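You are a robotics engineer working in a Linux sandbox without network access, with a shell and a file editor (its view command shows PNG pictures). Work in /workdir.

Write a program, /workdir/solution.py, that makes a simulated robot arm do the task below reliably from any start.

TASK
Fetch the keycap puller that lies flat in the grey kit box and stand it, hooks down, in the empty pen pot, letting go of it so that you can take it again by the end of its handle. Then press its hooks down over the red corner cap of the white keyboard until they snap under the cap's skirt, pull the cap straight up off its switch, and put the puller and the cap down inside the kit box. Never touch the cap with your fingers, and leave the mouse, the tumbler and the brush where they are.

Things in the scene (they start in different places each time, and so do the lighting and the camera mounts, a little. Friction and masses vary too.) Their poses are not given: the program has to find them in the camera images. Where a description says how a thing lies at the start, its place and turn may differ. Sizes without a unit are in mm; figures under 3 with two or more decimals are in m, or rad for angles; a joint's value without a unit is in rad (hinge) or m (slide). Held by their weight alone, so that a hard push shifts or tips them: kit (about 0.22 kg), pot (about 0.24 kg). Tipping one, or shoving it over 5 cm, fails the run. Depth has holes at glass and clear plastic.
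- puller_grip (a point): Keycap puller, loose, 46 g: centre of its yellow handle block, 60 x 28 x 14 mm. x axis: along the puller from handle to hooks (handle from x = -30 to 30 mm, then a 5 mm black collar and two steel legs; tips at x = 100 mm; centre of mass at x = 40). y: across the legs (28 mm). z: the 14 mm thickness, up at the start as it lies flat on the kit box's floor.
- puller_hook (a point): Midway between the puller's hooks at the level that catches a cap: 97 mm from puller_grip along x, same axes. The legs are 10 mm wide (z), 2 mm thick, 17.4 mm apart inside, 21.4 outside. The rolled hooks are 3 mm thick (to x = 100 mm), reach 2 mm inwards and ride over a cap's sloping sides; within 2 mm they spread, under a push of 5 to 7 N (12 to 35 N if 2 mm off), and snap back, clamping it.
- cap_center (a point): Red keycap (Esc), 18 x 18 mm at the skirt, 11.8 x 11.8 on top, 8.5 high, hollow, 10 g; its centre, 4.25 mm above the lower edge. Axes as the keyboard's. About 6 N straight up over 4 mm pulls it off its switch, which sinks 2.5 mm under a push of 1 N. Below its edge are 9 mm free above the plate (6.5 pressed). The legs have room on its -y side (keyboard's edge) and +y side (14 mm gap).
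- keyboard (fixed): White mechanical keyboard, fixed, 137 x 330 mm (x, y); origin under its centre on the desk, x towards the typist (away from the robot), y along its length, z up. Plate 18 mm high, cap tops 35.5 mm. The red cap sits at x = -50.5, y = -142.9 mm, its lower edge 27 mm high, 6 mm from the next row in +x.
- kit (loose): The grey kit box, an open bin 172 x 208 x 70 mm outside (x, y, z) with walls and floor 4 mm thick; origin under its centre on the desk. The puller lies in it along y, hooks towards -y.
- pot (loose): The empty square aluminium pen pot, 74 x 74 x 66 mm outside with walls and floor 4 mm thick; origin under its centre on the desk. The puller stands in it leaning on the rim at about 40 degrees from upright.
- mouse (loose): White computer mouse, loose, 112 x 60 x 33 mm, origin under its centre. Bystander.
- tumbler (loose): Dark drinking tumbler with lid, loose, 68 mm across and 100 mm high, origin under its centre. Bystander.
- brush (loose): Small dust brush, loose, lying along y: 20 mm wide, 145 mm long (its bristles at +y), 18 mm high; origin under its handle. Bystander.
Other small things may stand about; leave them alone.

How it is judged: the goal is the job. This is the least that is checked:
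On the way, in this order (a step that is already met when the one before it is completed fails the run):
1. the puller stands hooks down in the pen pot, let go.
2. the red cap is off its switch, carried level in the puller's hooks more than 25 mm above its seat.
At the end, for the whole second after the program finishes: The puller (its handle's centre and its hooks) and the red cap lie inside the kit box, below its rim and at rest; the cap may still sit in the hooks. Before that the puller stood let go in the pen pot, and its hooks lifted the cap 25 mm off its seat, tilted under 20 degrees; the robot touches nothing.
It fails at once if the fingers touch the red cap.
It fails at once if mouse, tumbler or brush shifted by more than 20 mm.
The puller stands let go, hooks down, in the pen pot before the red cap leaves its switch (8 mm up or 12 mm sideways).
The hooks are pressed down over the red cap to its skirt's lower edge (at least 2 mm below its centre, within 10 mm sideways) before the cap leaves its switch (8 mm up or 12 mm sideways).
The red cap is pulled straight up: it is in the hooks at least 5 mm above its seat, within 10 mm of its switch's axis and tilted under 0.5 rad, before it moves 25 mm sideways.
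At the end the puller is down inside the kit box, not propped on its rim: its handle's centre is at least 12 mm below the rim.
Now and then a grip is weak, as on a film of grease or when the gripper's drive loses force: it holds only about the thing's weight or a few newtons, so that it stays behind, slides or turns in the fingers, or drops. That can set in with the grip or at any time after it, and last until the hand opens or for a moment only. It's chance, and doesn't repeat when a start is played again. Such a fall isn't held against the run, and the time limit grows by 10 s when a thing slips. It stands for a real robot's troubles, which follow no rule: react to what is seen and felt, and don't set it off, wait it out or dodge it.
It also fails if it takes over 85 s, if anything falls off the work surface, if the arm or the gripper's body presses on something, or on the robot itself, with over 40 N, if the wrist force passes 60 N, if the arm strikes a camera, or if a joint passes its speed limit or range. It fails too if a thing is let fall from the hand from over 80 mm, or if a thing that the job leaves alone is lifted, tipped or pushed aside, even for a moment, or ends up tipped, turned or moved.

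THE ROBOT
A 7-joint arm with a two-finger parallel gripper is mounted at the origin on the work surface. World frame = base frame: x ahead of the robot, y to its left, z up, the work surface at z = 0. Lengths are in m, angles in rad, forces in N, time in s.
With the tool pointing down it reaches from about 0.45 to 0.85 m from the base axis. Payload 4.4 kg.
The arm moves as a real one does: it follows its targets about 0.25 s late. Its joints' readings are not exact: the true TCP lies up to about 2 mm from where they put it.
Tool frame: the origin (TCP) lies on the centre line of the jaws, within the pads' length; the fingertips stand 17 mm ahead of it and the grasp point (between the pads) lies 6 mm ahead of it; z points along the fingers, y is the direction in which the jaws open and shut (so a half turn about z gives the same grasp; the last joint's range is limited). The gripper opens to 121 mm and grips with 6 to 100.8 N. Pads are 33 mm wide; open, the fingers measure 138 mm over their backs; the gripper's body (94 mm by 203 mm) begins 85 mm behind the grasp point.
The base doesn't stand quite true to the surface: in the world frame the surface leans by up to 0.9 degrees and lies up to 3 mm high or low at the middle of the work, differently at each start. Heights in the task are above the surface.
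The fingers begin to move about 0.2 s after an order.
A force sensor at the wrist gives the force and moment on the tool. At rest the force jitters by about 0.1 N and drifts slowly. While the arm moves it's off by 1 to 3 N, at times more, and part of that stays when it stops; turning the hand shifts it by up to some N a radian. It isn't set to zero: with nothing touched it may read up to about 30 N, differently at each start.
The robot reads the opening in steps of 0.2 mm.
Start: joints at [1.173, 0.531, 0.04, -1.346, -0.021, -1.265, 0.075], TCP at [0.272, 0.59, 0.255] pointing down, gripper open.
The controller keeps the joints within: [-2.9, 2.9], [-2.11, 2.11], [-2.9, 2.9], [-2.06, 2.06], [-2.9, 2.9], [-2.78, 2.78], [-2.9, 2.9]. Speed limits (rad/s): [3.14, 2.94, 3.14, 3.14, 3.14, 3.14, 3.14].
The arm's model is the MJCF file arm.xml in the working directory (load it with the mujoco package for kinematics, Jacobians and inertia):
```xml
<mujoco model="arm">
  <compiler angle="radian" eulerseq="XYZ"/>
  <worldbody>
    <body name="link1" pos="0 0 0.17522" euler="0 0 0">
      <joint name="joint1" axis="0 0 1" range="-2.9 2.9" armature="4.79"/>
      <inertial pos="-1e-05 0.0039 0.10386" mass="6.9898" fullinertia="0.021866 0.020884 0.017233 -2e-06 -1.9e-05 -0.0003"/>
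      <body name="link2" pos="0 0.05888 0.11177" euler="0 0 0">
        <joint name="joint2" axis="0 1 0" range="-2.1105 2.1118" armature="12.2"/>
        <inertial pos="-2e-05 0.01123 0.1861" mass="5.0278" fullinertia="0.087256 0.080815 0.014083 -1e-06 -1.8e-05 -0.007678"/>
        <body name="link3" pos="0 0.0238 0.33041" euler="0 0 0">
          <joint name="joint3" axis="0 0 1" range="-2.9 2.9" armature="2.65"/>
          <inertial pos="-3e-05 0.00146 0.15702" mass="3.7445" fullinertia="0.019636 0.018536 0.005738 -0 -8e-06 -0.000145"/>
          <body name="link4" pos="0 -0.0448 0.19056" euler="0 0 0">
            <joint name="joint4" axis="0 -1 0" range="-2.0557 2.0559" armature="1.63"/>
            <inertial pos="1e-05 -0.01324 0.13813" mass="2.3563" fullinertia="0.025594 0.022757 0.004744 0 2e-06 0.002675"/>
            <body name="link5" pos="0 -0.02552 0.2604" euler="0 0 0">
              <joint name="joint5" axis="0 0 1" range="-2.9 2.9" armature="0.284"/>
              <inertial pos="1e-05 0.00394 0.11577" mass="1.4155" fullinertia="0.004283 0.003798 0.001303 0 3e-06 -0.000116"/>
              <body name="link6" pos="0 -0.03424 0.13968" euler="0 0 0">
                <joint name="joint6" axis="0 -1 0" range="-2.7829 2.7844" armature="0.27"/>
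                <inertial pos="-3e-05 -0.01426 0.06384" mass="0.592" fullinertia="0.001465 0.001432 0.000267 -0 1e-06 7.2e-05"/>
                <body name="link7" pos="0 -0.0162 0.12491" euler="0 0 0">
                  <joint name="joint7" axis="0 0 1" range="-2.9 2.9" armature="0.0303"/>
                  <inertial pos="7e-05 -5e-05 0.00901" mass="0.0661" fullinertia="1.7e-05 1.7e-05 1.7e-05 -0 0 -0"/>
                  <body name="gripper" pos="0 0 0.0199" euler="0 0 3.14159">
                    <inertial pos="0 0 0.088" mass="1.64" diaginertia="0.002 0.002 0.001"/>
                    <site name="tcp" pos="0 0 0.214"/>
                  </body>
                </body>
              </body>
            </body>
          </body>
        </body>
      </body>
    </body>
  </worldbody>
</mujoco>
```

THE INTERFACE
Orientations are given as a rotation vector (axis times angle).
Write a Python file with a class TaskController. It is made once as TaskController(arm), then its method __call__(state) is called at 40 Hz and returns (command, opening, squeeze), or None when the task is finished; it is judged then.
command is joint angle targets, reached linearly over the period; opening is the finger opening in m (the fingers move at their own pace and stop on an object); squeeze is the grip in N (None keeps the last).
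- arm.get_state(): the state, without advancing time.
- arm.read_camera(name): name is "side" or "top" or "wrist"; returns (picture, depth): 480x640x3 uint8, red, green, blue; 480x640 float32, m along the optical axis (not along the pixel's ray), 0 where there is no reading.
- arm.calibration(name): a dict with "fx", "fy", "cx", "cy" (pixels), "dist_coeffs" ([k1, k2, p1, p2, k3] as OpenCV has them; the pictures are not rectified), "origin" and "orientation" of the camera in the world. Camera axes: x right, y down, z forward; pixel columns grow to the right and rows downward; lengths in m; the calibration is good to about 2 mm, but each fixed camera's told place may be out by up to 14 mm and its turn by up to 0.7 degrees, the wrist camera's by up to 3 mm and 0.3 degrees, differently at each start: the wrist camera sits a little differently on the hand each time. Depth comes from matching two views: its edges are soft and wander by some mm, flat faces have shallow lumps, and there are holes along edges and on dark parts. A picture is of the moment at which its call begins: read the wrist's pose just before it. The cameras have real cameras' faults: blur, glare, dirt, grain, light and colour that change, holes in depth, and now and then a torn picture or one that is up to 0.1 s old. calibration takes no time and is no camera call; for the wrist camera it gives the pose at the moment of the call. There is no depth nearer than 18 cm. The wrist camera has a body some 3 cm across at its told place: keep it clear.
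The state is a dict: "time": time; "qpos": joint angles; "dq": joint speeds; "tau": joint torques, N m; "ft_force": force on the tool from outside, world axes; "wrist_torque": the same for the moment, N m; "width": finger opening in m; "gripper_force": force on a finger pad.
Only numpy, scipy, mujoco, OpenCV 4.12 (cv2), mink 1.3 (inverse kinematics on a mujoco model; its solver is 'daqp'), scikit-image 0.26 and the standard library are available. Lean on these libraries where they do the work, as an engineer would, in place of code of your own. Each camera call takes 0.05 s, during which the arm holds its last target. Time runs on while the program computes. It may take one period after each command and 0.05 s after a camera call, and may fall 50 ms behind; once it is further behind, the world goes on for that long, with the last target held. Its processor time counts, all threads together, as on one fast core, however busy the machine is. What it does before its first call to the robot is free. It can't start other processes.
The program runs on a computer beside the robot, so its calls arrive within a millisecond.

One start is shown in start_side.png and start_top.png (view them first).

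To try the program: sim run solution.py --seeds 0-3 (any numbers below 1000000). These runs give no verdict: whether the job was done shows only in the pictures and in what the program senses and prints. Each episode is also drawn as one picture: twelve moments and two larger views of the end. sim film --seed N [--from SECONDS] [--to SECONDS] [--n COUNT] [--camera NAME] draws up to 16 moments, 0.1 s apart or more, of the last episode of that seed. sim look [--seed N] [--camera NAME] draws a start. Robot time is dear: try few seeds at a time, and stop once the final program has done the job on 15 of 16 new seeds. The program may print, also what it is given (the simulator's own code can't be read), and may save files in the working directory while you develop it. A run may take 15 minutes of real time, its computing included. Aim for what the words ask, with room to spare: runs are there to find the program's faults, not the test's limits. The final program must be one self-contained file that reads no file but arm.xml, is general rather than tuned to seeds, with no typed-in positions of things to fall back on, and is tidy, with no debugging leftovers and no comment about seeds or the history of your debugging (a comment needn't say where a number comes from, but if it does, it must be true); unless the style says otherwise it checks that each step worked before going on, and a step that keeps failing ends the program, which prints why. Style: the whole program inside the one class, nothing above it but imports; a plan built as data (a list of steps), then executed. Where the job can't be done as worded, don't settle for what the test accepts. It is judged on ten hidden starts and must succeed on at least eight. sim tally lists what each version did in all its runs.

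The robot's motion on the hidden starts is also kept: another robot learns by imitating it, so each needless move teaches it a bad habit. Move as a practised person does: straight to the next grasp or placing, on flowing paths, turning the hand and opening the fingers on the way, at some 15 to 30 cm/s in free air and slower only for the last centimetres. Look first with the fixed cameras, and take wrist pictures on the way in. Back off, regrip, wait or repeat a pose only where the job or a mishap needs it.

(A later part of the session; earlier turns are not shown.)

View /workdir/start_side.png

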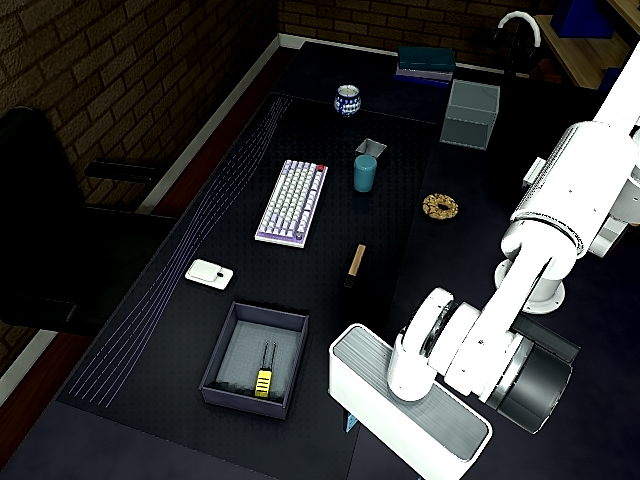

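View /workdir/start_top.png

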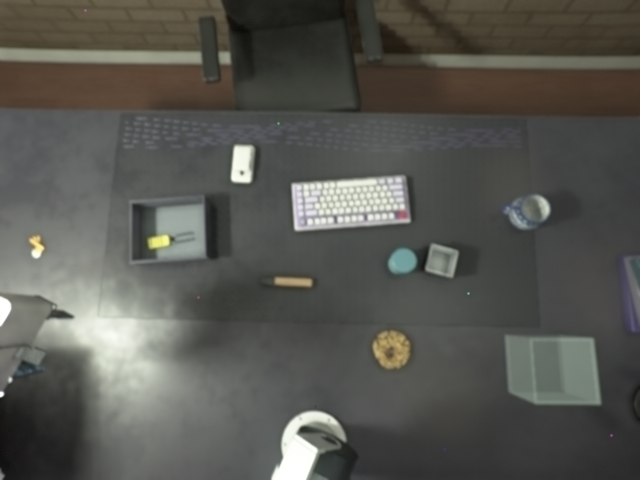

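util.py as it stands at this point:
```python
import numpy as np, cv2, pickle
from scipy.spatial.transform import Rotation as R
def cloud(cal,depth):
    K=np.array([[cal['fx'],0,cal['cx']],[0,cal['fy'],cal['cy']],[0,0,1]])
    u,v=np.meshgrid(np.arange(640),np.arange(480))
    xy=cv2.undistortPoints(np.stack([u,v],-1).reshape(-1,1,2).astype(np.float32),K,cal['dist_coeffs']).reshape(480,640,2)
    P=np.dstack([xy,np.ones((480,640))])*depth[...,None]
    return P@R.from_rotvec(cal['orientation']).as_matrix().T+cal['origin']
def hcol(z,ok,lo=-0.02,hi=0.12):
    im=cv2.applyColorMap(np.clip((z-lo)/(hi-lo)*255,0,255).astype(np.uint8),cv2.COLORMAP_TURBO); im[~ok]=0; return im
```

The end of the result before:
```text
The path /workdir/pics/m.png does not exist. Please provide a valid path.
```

```bash
cd /workdir; ls pics; sim look --seed 14 --camera top
python - <<'E'
import cv2,numpy as np
ims=[cv2.imread(f'/workdir/pics/look_{s}.png')[90:420] for s in range(4,14)]
print(ims[0].shape)
cv2.imwrite('/workdir/pics/m.png',np.vstack([np.hstack(ims[i:i+2]) for i in range(0,10,2)]))
E
```

View /workdir/pics/m.png

```text
look_1.png
look_10.png
look_11.png
look_12.png
look_13.png
look_2.png
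look_3.png
look_4.png
look_5.png
look_6.png
look_7.png
look_8.png
look_9.png
side.png
top.png
picture: /workdir/pics/look_14.png
(330, 640, 3)
```

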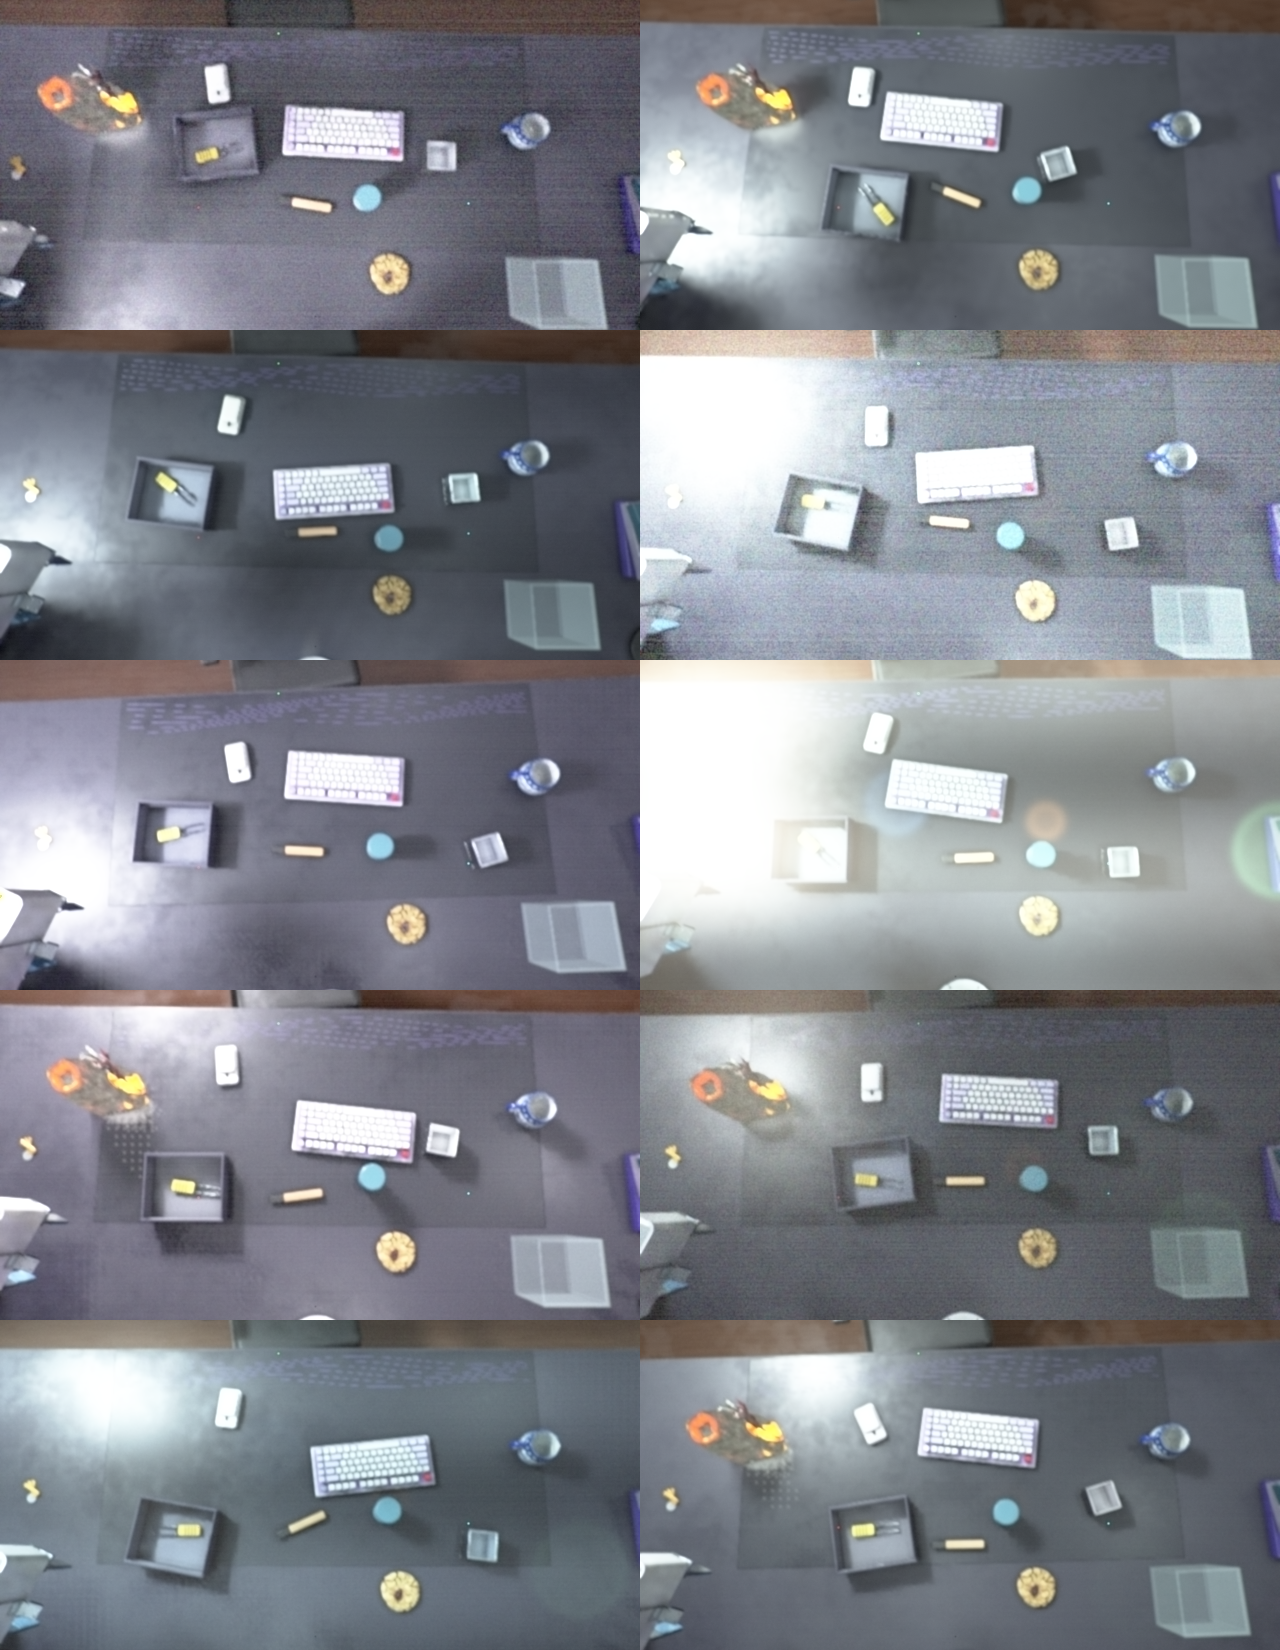

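```bash
cd /workdir; cat > tour.py <<'E'
import cv2, mink, mujoco, pickle, time
import numpy as np
from scipy.spatial.transform import Rotation
class TaskController:
    DT=0.025
    def __init__(self, arm):
        cv2.setNumThreads(1)
        self.arm=arm
        self.model=mujoco.MjModel.from_xml_path('arm.xml')
        self.model.jnt_range[:]*=0.97
        self.data=mujoco.MjData(self.model)
        self.config=mink.Configuration(self.model)
        self.task=mink.FrameTask('tcp','site',1.0,0.3)
        self.posture=mink.PostureTask(self.model,cost=[0,0,3e-3,0,0,0,0],gain=0.02)
        self.posture.set_target(np.zeros(7))
        self.limits=[mink.ConfigurationLimit(self.model)]
        self.run=None; self.log={'pics':[],'trace':[]}
    def __call__(self,st):
        self.state=st
        if self.run is None:
            self.q=st['qpos'].copy(); self.goal=self.coords(self.fk(self.q)); self.strokes=[]; self.clock=0; self.opening=0.121
            self.run=self.main()
        try: next(self.run)
        except StopIteration:
            pickle.dump(self.log,open('/workdir/data/tour_%.5f.pkl'%self.arm.calibration('top')['origin'][0],'wb')); print(self.arm.calibration('top')['origin'][0]); return None
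        self.clock+=self.DT
        c=self.commanded()
        self.q=self.ik(self.q,c)
        self.log['trace'].append((st,c,self.coords(self.fk(st['qpos'])),self.q))
        return self.q,self.opening,40
    def fk(self,q):
        self.data.qpos[:]=q; mujoco.mj_kinematics(self.model,self.data)
        T=np.eye(4);T[:3,:3]=self.data.site_xmat[0].reshape(3,3);T[:3,3]=self.data.site_xpos[0];return T
    def coords(self,T): return np.r_[T[:3,3],Rotation.from_matrix(T[:3,:3]*[1,-1,-1]).as_euler('ZYX')]
    def pose(self,c):
        T=np.eye(4);T[:3,:3]=Rotation.from_euler('ZYX',c[3:]).as_matrix()*[1,-1,-1];T[:3,3]=c[:3];return T
    def ik(self,q,c):
        self.config.update(q); self.task.set_target(mink.SE3.from_matrix(self.pose(c)))
        for _ in range(2):
            self.config.integrate_inplace(mink.solve_ik(self.config,[self.task,self.posture],1.0,'daqp',damping=1e-5,limits=self.limits),1.0)
        return self.config.q
    def commanded(self):
        c=self.goal.copy()
        for t0,T,d in self.strokes:
            s=min((self.clock-t0)/T,1); c-=d*(1-s**3*(10-15*s+6*s*s))
        return c
    def go(self,c,lead=0):
        d=np.array(c)-self.goal;T=max(np.linalg.norm(d[:3])/0.2,np.linalg.norm(d[3:])/1.1,0.6)
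        self.strokes.append((self.clock,T,d));self.goal=self.goal+d;end=self.clock+T-lead
        while self.clock<end: yield
    def look(self,n,tag):
        st=self.arm.get_state();cal=self.arm.calibration(n);im,d=self.arm.read_camera(n)
        self.log['pics'].append((tag,cal,im,d,st));return cal,im,d
    def cloud(self,cal,depth):
        K=np.array([[cal['fx'],0,cal['cx']],[0,cal['fy'],cal['cy']],[0,0,1]])
        v,u=np.nonzero(depth)
        xy=cv2.undistortPoints(np.stack([u,v],-1).reshape(-1,1,2).astype(np.float32),K,cal['dist_coeffs'])[:,0]
        return (np.c_[xy,np.ones(len(xy))]*depth[v,u,None])@Rotation.from_rotvec(cal['orientation']).as_matrix().T+cal['origin']
    def survey(self,cal,d):
        P=self.cloud(cal,d);P=P[(P[:,0]>0.2)&(P[:,0]<0.9)&(abs(P[:,1])<0.7)]
        A=np.c_[P[:,:2],np.ones(len(P))];pl=np.array([0,0,np.median(P[:,2])])
        for tol in (.03,.015,.008):
            k=abs(A@pl-P[:,2])<tol;pl=np.linalg.lstsq(A[k][::10],P[k,2][::10],rcond=None)[0]
        h=P[:,2]-A@pl;H=np.zeros((350,175),np.float32)
        np.maximum.at(H,(((P[:,1]+.7)/.004).astype(int),((P[:,0]-.2)/.004).astype(int)),h.astype(np.float32))
        out={}
        for n,(sx,sy,sz,hollow) in dict(kit=(.172,.208,.07,1),pot=(.074,.074,.066,1),kb=(.137,.33,.032,0)).items():
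            r=int(np.hypot(sx,sy)/2/.004)+6;y,x=np.mgrid[-r:r+1,-r:r+1]*.004;best=(9e9,)
            Hp=np.pad(H,r)
            for a in np.radians(np.arange(-45,45,3)):
                e=np.maximum(abs(x*np.cos(a)+y*np.sin(a))-sx/2,abs(y*np.cos(a)-x*np.sin(a))-sy/2)
                t=(sz*((e<.002)&((e>-.008)|(not hollow)))).astype(np.float32);m=(e<.016).astype(np.float32)
                s=cv2.matchTemplate(Hp,t,cv2.TM_SQDIFF,mask=m)/(t*t).sum();v,_,l,_=cv2.minMaxLoc(s)
                if v<best[0]:best=(v,l[0]*.004+.202,l[1]*.004-.698,a)
            out[n]=np.array(best)
        return out,H
    def main(self):
        cal,im,d=self.look('top','top');self.look('side','side');self.look('wrist','start')
        t=time.process_time();o,_=self.survey(cal,d);print(o,time.process_time()-t)
        k,p,b=o['kit'][1:],o['pot'][1:],o['kb'][1:]
        self.opening=0.06
        yield from self.go([k[0],k[1]-.04,.13,1.57,-.35,0],0.2)
        self.look('wrist','kitmove')
        for _ in range(24): yield
        self.look('wrist','kit')
        self.opening=0.028
        cap=b[:2]+Rotation.from_euler('z',b[2]).apply([-.0505,-.1429,0])[:2]
        yield from self.go([k[0],k[1]-.04,.17,1.57,-.35,0],0.5)
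        yield from self.go([*cap,.17,b[2],.3,0],-.8)
        self.look('wrist','cap')
        yield from self.go([p[0],p[1]+.04,.19,-1.57,.4,0],-.6)
        self.look('wrist','pot')
E
sim run tour.py --seeds 7,9,10; ls data
```

```text
seed 7: ran (9.33 s, 0.51 s of it while the program computed)
  peaks (forces smoothed over 0.04 s; joint_speed as a share of its limit): {'wrist_N': 1.25, 'joint_speed': 0.69}
  printed:
    {'kit': array([ 0.4468118 ,  0.414     ,  0.254     , -0.10471976]), 'pot': array([ 0.37651634,  0.534     , -0.254     ,  0.41887902]), 'kb': array([ 0.11236168,  0.65      ,  0.062     , -0.05235988])} 0.5510357880000001
    0.3248057511457146
seed 9: ran (10.02 s, 0.5 s of it while the program computed)
  peaks (forces smoothed over 0.04 s; joint_speed as a share of its limit): {'wrist_N': 1.3, 'joint_speed': 0.49}
  printed:
    {'kit': array([ 0.4737654 ,  0.494     ,  0.386     , -0.15707963]), 'pot': array([ 0.44587129,  0.442     , -0.418     ,  0.10471976]), 'kb': array([ 0.13008258,  0.606     , -0.038     ,  0.05235988])} 0.531842685
    0.38617668135340166
seed 10: ran (10.02 s, 0.5 s of it while the program computed)
  peaks (forces smoothed over 0.04 s; joint_speed as a share of its limit): {'wrist_N': 1.58, 'joint_speed': 0.48}
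  printed:
    {'kit': array([ 0.4872694 ,  0.51      ,  0.418     , -0.05235988]), 'pot': array([ 0.43340889,  0.434     , -0.422     ,  0.20943951]), 'kb': array([ 0.11881693,  0.658     , -0.054     , -0.10471976])} 0.5470375510000001
    0.3634918482724112
seed 7 drawn, picture: /workdir/pics/film_7_7.png
seed 9 drawn, picture: /workdir/pics/film_7_9.png
seed 10 drawn, picture: /workdir/pics/film_7_10.png
3 run
s0.pkl
s1.pkl
s2.pkl
s3.pkl
tour_0.32481.pkl
tour_0.36349.pkl
tour_0.38618.pkl
```

```bash
cd /workdir; mv data/tour_0.32481.pkl data/t7.pkl; mv data/tour_0.38618.pkl data/t9.pkl; mv data/tour_0.36349.pkl data/t10.pkl
python - <<'E'
from util import *
import tour
np.set_printoptions(precision=4,suppress=True,linewidth=150)
rows=[];Hs=[]
c=tour.TaskController(None)
for s in (7,9,10):
    L=pickle.load(open(f'data/t{s}.pkl','rb'));P={p[0]:p for p in L['pics']}
    rows.append(np.hstack([P[k][2][:330,:,::-1] for k in('kit','cap','pot')]))
    if s==7: rows.append(np.hstack([hcol(cloud(P[k][1],P[k][3])[...,2],P[k][3]>0,-.01,.08)[:330] for k in('kit','cap','pot')]))
    o,H=c.survey(P['top'][1],P['top'][3]);Hs.append(cv2.resize(hcol(H.T[::-1,::-1],H.T>-1),None,fx=3,fy=3,interpolation=0))
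cv2.imwrite('pics/m.png',np.vstack(rows));cv2.imwrite('pics/h.png',np.vstack(Hs))
for st,cm,a,q in L['trace'][::8]: print(round(st['time'],2),cm[:3],(a-cm)*1000,st['ft_force'].round(1),st['width'])
E
```

View /workdir/pics/m.png

View /workdir/pics/h.png

View /workdir/pics/film_7_10.png

```text
0.0 [0.2718 0.5901 0.2548] [-0.0073  0.0065  0.0038 -0.0131  0.0107  0.    ] [ 2.6 13.3  7.8] 0.121047
0.85 [0.2762 0.5862 0.2525] [-4.3934  3.9103  2.3014 -7.3826  6.48   -0.0005] [ 2.5 13.5  7.8] 0.121047
1.05 [0.296  0.5685 0.2421] [-21.415   18.8892   9.8104 -33.6087  30.6735   0.5033] [ 2.2 14.   7.9] 0.09514199999999999
1.25 [0.3335 0.5352 0.2225] [-42.6642  38.2596  21.3299 -71.8744  61.6669   1.19  ] [ 2.3 14.5  7.6] 0.063899
1.45 [0.3828 0.4913 0.1966] [ -59.8104   54.4609   30.6116 -101.9246   87.0139    3.7374] [ 1.9 13.2  8.1] 0.060131
1.65 [0.4338 0.4458 0.1699] [ -64.858    59.6225   34.171  -114.249    96.7645    6.6316] [ 2.  13.8  7.5] 0.059974
1.85 [0.4759 0.4084 0.1479] [ -57.483    52.6668   30.8076 -103.059    86.7766    8.4911] [ 2.6 12.8  7.7] 0.059974
2.05 [0.5014 0.3857 0.1345] [-38.7931  35.0489  21.533  -74.2359  61.3515   6.1438] [ 3.3 13.3  7.3] 0.059974
2.3 [0.5097 0.3783 0.1302] [-12.6368   8.8189   6.5535 -31.3478  24.2715   3.7407] [ 3.4 11.2  6.7] 0.059974
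2.5 [0.51  0.378 0.13 ] [ -2.8155   0.1175   1.5355 -11.4624   7.9229   0.7944] [ 3.4 12.4  7.8] 0.059974
2.7 [0.51  0.378 0.13 ] [-0.8228  0.8508  0.6745 -1.2414  0.5576 -0.5577] [ 2.7 13.1  7.8] 0.059974
2.95 [0.51   0.378  0.1314] [-0.0579  0.0805 -1.2191 -0.0939  0.0244 -0.4044] [ 2.6 13.1  7.6] 0.059974
3.15 [0.5102 0.3768 0.15  ] [ -0.5657   1.1618 -18.8262   3.225   -0.6862   1.3768] [ 2.2 12.7  7.1] 0.05338
3.35 [0.5115 0.3677 0.1686] [ -1.7167   9.4309 -23.8019  25.5772 -10.5509   2.193 ] [ 2.5 13.2  6.5] 0.029359
3.55 [0.5148 0.345  0.17  ] [ -3.1098  24.95    -6.8579  72.1135 -29.0464  -1.4483] [ 2.7 13.7  7.7] 0.027946
3.75 [0.5204 0.3067 0.17  ] [ -5.5659  44.1265  -1.0366 128.3197 -50.4858  -0.8566] [ 3.4 12.7  9.1] 0.027946
3.95 [0.5281 0.2536 0.17  ] [ -9.214   63.3509  -0.2917 185.4063 -71.0754   2.7511] [ 3.2 13.9  8.4] 0.027946
4.15 [0.5376 0.1887 0.17  ] [-11.1531  81.2718   0.1299 236.5012 -91.0728   2.2016] [ 2.4 15.   7.7] 0.027946
4.35 [0.5481 0.1166 0.17  ] [ -12.8969   92.8036    0.3917  270.9181 -104.5808    3.7991] [ 1.5 14.1  6.9] 0.027946
4.55 [0.5588 0.0427 0.17  ] [ -13.1694   97.712     0.5512  285.3693 -110.6985    5.0134] [ 2.3 13.   8.2] 0.027946
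4.75 [ 0.569  -0.0273  0.17  ] [ -12.1228   95.246     0.5985  277.9283 -108.0615    5.1673] [ 2.9 14.5  7.4] 0.027946
4.95 [ 0.5779 -0.0882  0.17  ] [-10.342   85.488    0.6625 249.2491 -96.9792   4.2001] [ 4.3 14.9  7.1] 0.027946
5.15 [ 0.5848 -0.1359  0.17  ] [ -8.1918  69.5733   0.6494 202.8572 -79.0168   2.5294] [ 1.5 13.9  7.4] 0.027946
5.35 [ 0.5896 -0.1683  0.17  ] [ -6.232   48.7428   0.7506 143.7462 -56.5864  -0.4683] [ 4.3 13.8  7.5] 0.027946
5.55 [ 0.592  -0.1854  0.17  ] [ -4.0532  28.4852   0.4761  84.6435 -33.54    -1.6058] [ 3.6 14.6  7.3] 0.027946
5.75 [ 0.5928 -0.1906  0.17  ] [ -2.0445  11.7455   0.2835  35.3841 -14.1661  -1.6801] [ 4.1 14.5  7.5] 0.027946
5.95 [ 0.5928 -0.1908  0.17  ] [-0.5043  3.3508  0.1788  9.6348 -3.8349 -0.3549] [ 4.1 14.9  7.8] 0.027946
6.15 [ 0.5928 -0.1908  0.17  ] [-0.0669  1.1987  0.0396  2.7214 -0.6789  0.0629] [ 3.9 14.6  7.9] 0.027946
6.35 [ 0.5928 -0.1908  0.17  ] [ 0.5579  0.4549 -0.1178  1.0903 -0.5711 -0.0324] [ 4.  15.2  7.8] 0.027946
6.55 [ 0.5928 -0.1908  0.17  ] [ 0.2085  0.1543  0.151   0.3234 -0.1738 -0.0043] [ 3.7 15.1  7.9] 0.027946
6.8 [ 0.5922 -0.1916  0.1701] [0.3414 0.8293 0.065  5.5626 0.462  0.2086] [ 4. 15.  8.] 0.027946
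7.0 [ 0.5803 -0.2059  0.1716] [ 11.6721  14.3731  -1.4875 106.9145  -7.0678   0.0857] [ 4.3 16.1  7.8] 0.027946
7.2 [ 0.5493 -0.2433  0.1755] [ 34.4553  41.8379  -4.68   308.3252 -22.1594   1.4317] [ 5.  15.9  7. ] 0.027946
7.4 [ 0.5062 -0.2951  0.1809] [ 52.6097  63.0147  -7.1462 472.2055 -34.0197   2.6941] [ 5.1 17.4  8.3] 0.027946
7.6 [ 0.4656 -0.344   0.186 ] [ 54.6649  64.0116  -7.5201 493.1817 -36.6733   2.8841] [ 6.1 15.1  9.1] 0.027946
7.8 [ 0.4405 -0.3741  0.1892] [ 38.3121  45.0647  -5.2688 356.3889 -26.4087   1.2645] [ 5.8 14.3  8.7] 0.027946
8.0 [ 0.434 -0.382  0.19 ] [ 14.772   17.6679  -2.1116 150.1523 -12.2146  -0.175 ] [ 4.9 11.7  7.8] 0.027946
8.2 [ 0.434 -0.382  0.19 ] [ 1.6702  2.6137 -0.2627 33.0687 -4.1325 -1.4505] [ 5.2 13.8  8.5] 0.027946
8.4 [ 0.434 -0.382  0.19 ] [ 1.4493  1.5927 -0.0882  8.3577  0.486   1.0678] [ 6.8 14.   8.2] 0.027946
8.6 [ 0.434 -0.382  0.19 ] [ 0.9224  1.0116 -0.0642  3.0465  0.4645  0.3986] [ 6.6 13.9  8.4] 0.027946
```

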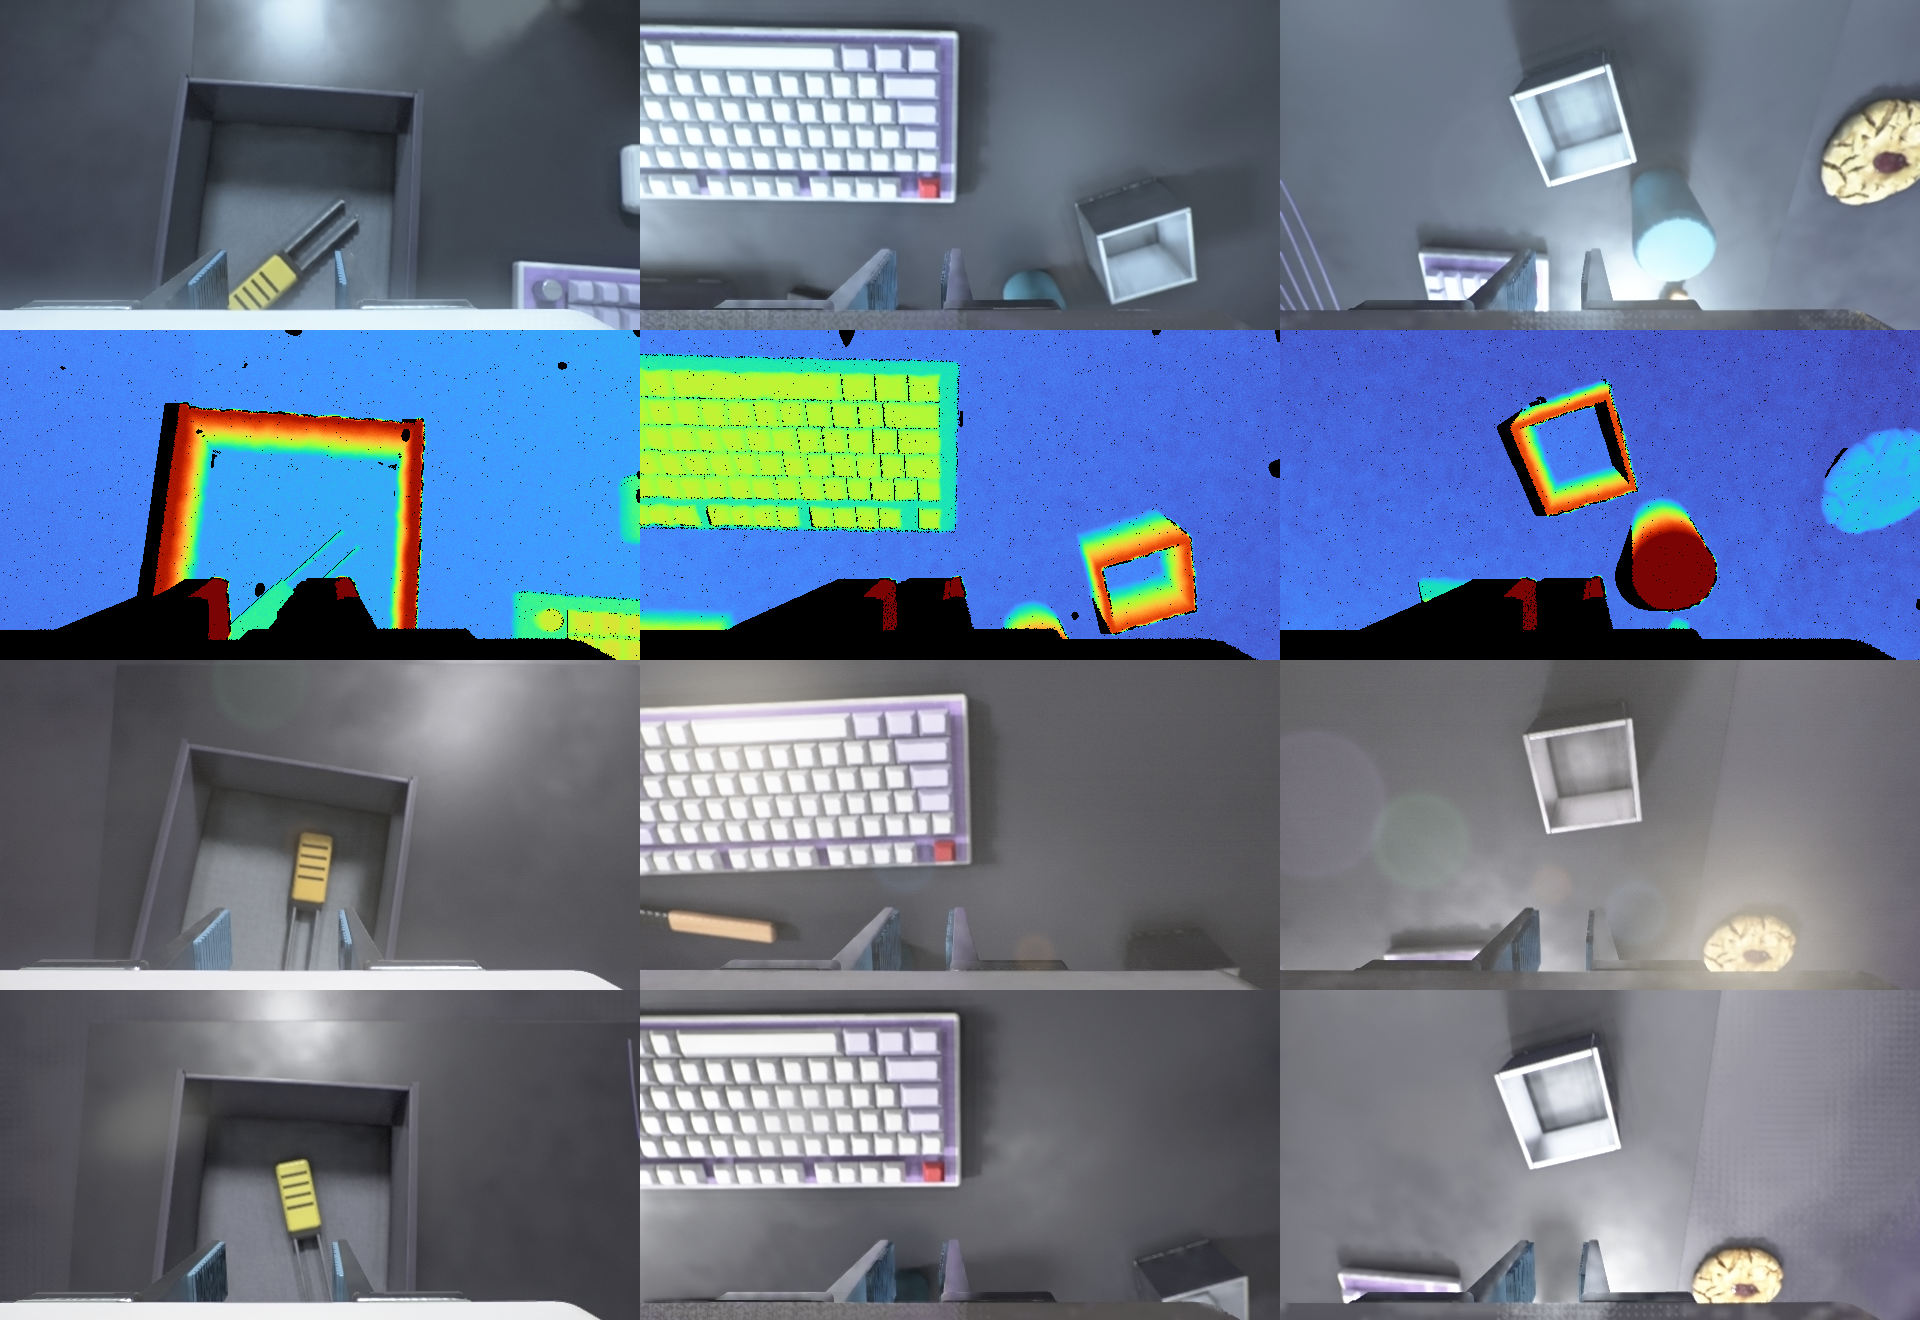

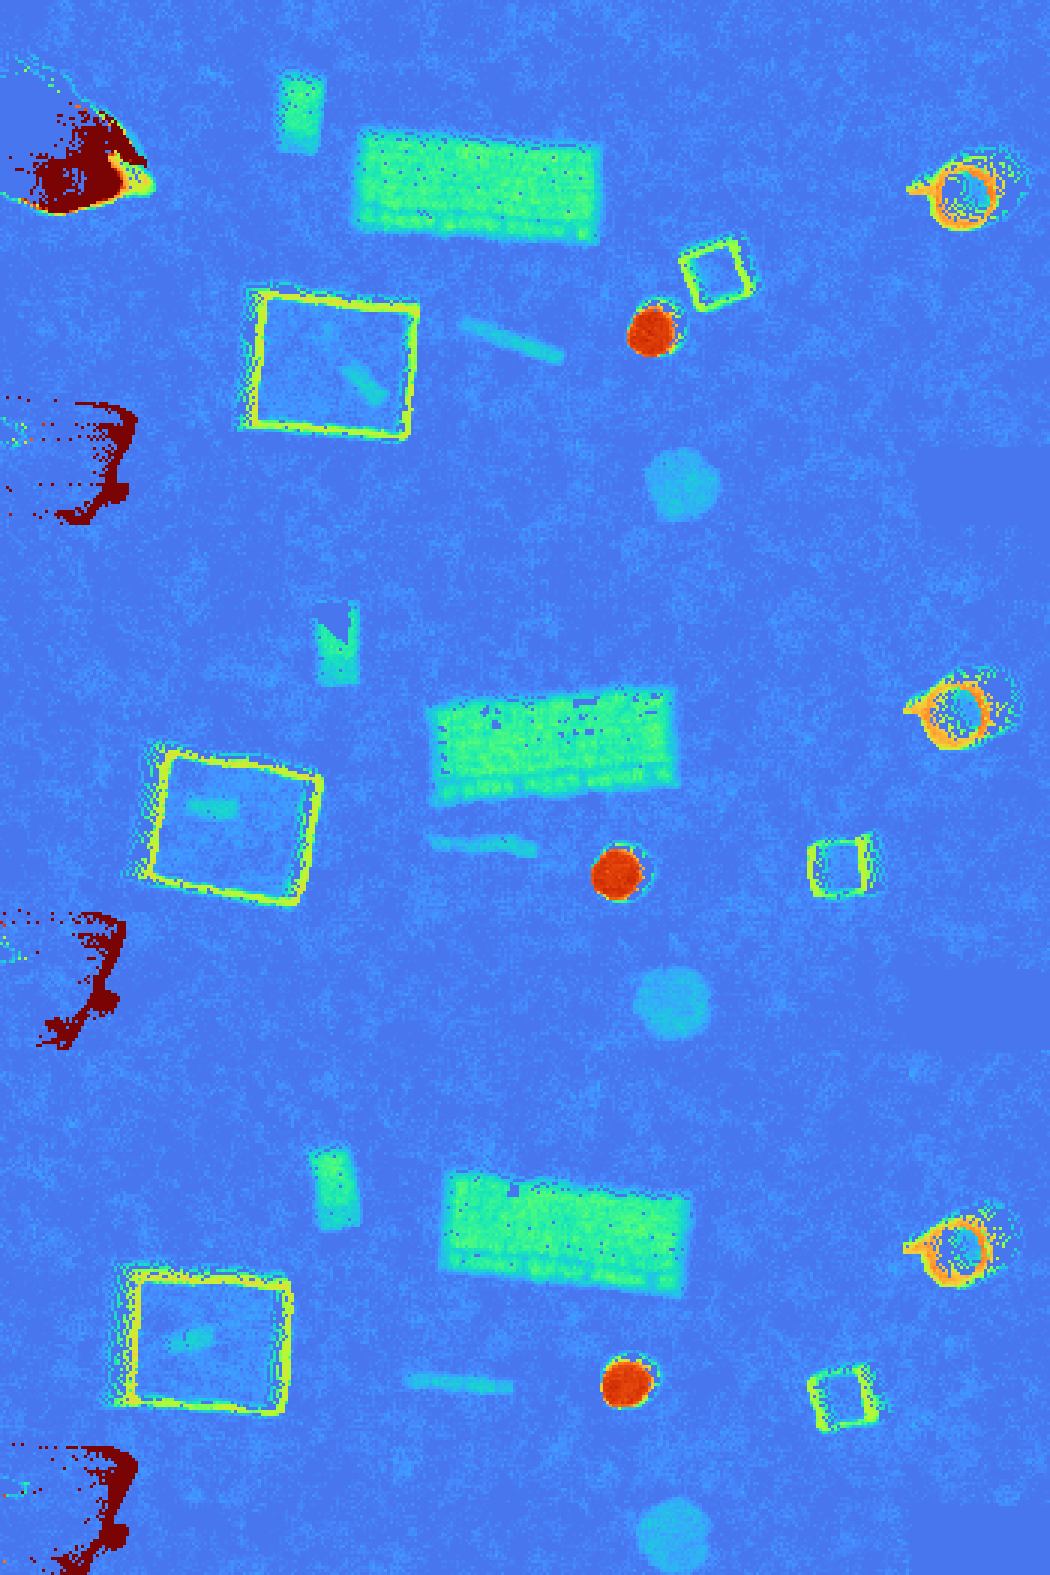

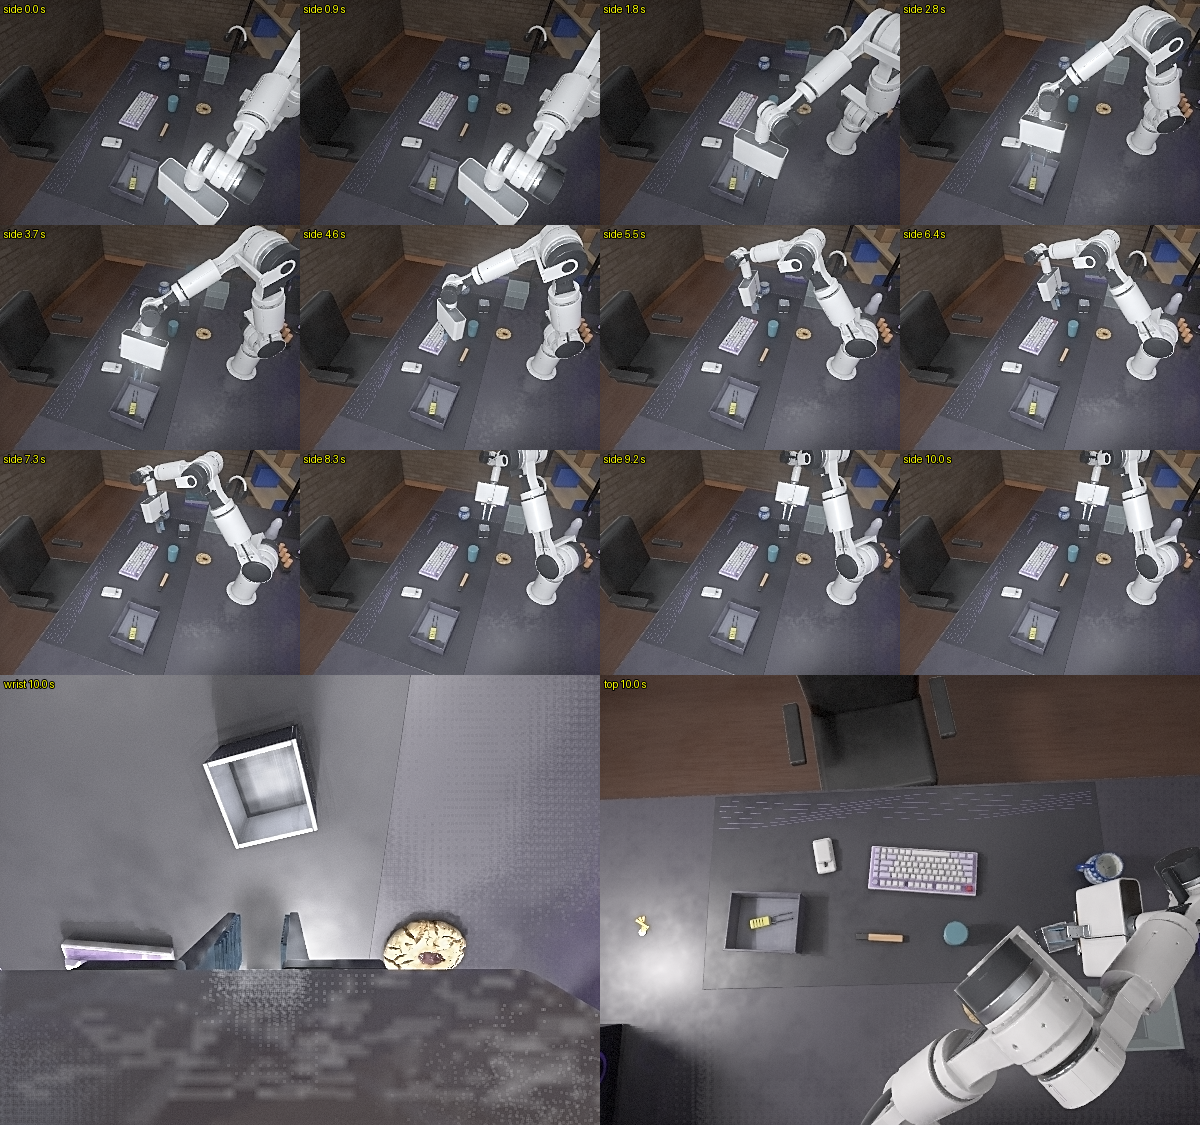

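```bash
cd /workdir; python - <<'E'
from util import *
np.set_printoptions(precision=1,suppress=True,linewidth=200)
rows=[]
def crop(im,u,v,r): return cv2.resize(im[v-r:v+r,u-r:u+r],(420,420),interpolation=cv2.INTER_NEAREST)
for s,pu,ca in ((7,(295,250),(290,187)),(9,(310,235),(305,190)),(10,(300,235),(293,182))):
    L=pickle.load(open(f'data/t{s}.pkl','rb'));P={p[0]:p for p in L['pics']}
    k=P['kit'];c=P['cap'];zk=cloud(k[1],k[3])[...,2];zc=cloud(c[1],c[3])[...,2]
    rows.append(np.hstack([crop(k[2][...,::-1],*pu,70),crop(hcol(zk,k[3]>0,0,.04),*pu,70),crop(c[2][...,::-1],*ca,30),crop(hcol(zc,c[3]>0,0.01,.05),*ca,30)]))
    print(zc[ca[1],ca[0]-14:ca[0]+20]*1000)
    for n in ('kit','cap','pot','start','top'):
        Q=cloud(P[n][1],P[n][3])[P[n][3]>0];Q=Q[abs(Q[:,2])<.04];A=np.c_[Q[:,0]-.55,Q[:,1],np.ones(len(Q))];pl=np.array([0,0,np.median(Q[:,2])])
        for tol in (.02,.008,.004,.002,.002):
            m=abs(A@pl-Q[:,2])<tol;pl=np.linalg.lstsq(A[m],Q[m,2],rcond=None)[0]
        print(n,pl*1000,m.mean())
cv2.imwrite('pics/m.png',np.vstack(rows))
rows=[]
import tour
c=tour.TaskController(None)
for f in ['s0','s1','s2','s3','t7','t9','t10']:
    L=pickle.load(open(f'data/{f}.pkl','rb'))
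    if f[0]=='t': L={p[0]:p[1:4] for p in L['pics']}
    k=c.survey(L['top'][0],L['top'][2])[0]['kit'][1:];col=[]
    for n in('top','side'):
        cal,im,_=L[n];p=R.from_rotvec(cal['orientation']).inv().apply(np.r_[k[:2],0.01]-cal['origin']);col.append(cv2.resize(crop(im[...,::-1],int(p[0]/p[2]*cal['fx']+cal['cx']),int(p[1]/p[2]*cal['fy']+cal['cy']),45),(260,260)))
    rows.append(np.vstack(col))
cv2.imwrite('pics/h.png',np.hstack(rows))
E
```

View /workdir/pics/m.png

View /workdir/pics/h.png

```text
[ 19.2  21.3 336.5  29.8  33.6  36.5  36.8  38.1  37.8  38.4  38.   38.2  39.4  37.4  37.9  36.9  37.7  38.1  37.9  37.5  36.8  36.2  33.9  30.8  26.5  21.5  19.9  20.5  19.9  20.8  19.4  19.4  19.8
  21.5]
kit [9.7 5.2 5.9] 0.7560252743760847
cap [-0.3  8.6  4. ] 0.6439750502650338
pot [ 3.8 13.1  3.4] 0.8857115926148481
start [ 9.7  2.7 10.2] 0.9462250336789082
top [16.1 11.4  2.4] 0.47141223418372025
[ 21.   20.2  20.6 336.4  30.8  32.6  35.1  35.   36.4  37.5  37.2  37.4  36.9  35.3  37.6  36.9  36.9  38.   36.8  37.7  36.9  35.6  33.8  31.   27.9  21.5  20.4  19.7  19.3  20.4  19.3  19.8  19.
  20.2]
kit [-7.8 -5.8  2. ] 0.8159741541775105
cap [-11.5  -9.1   1. ] 0.6616741600407522
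pot [-13.2  -8.8  -1.1] 0.9184069440898647
start [ -4.8 -10.2   5.8] 0.877124267824384
top [-8.3 -7.4  1. ] 0.4660201523250863
[ 19.2  18.4  20.1 336.5  26.   30.3  32.6  34.3  34.4  35.1  35.   33.5  35.1  35.2  34.3  34.9  36.   37.1  35.3  36.2  35.3  35.2  35.4  33.   30.4  26.6  21.7  19.6  18.8  19.8  19.5  18.7  19.3
  18.7]
kit [-11.3  -0.2   4.4] 0.7990838045845374
cap [-14.4   5.5   3. ] 0.6766344180592202
pot [-10.2   5.5   2.3] 0.9171384803577741
start [-9.5 -1.8  7.3] 0.854060227569574
top [-15.2  16.    5.6] 0.47229204643576705
```

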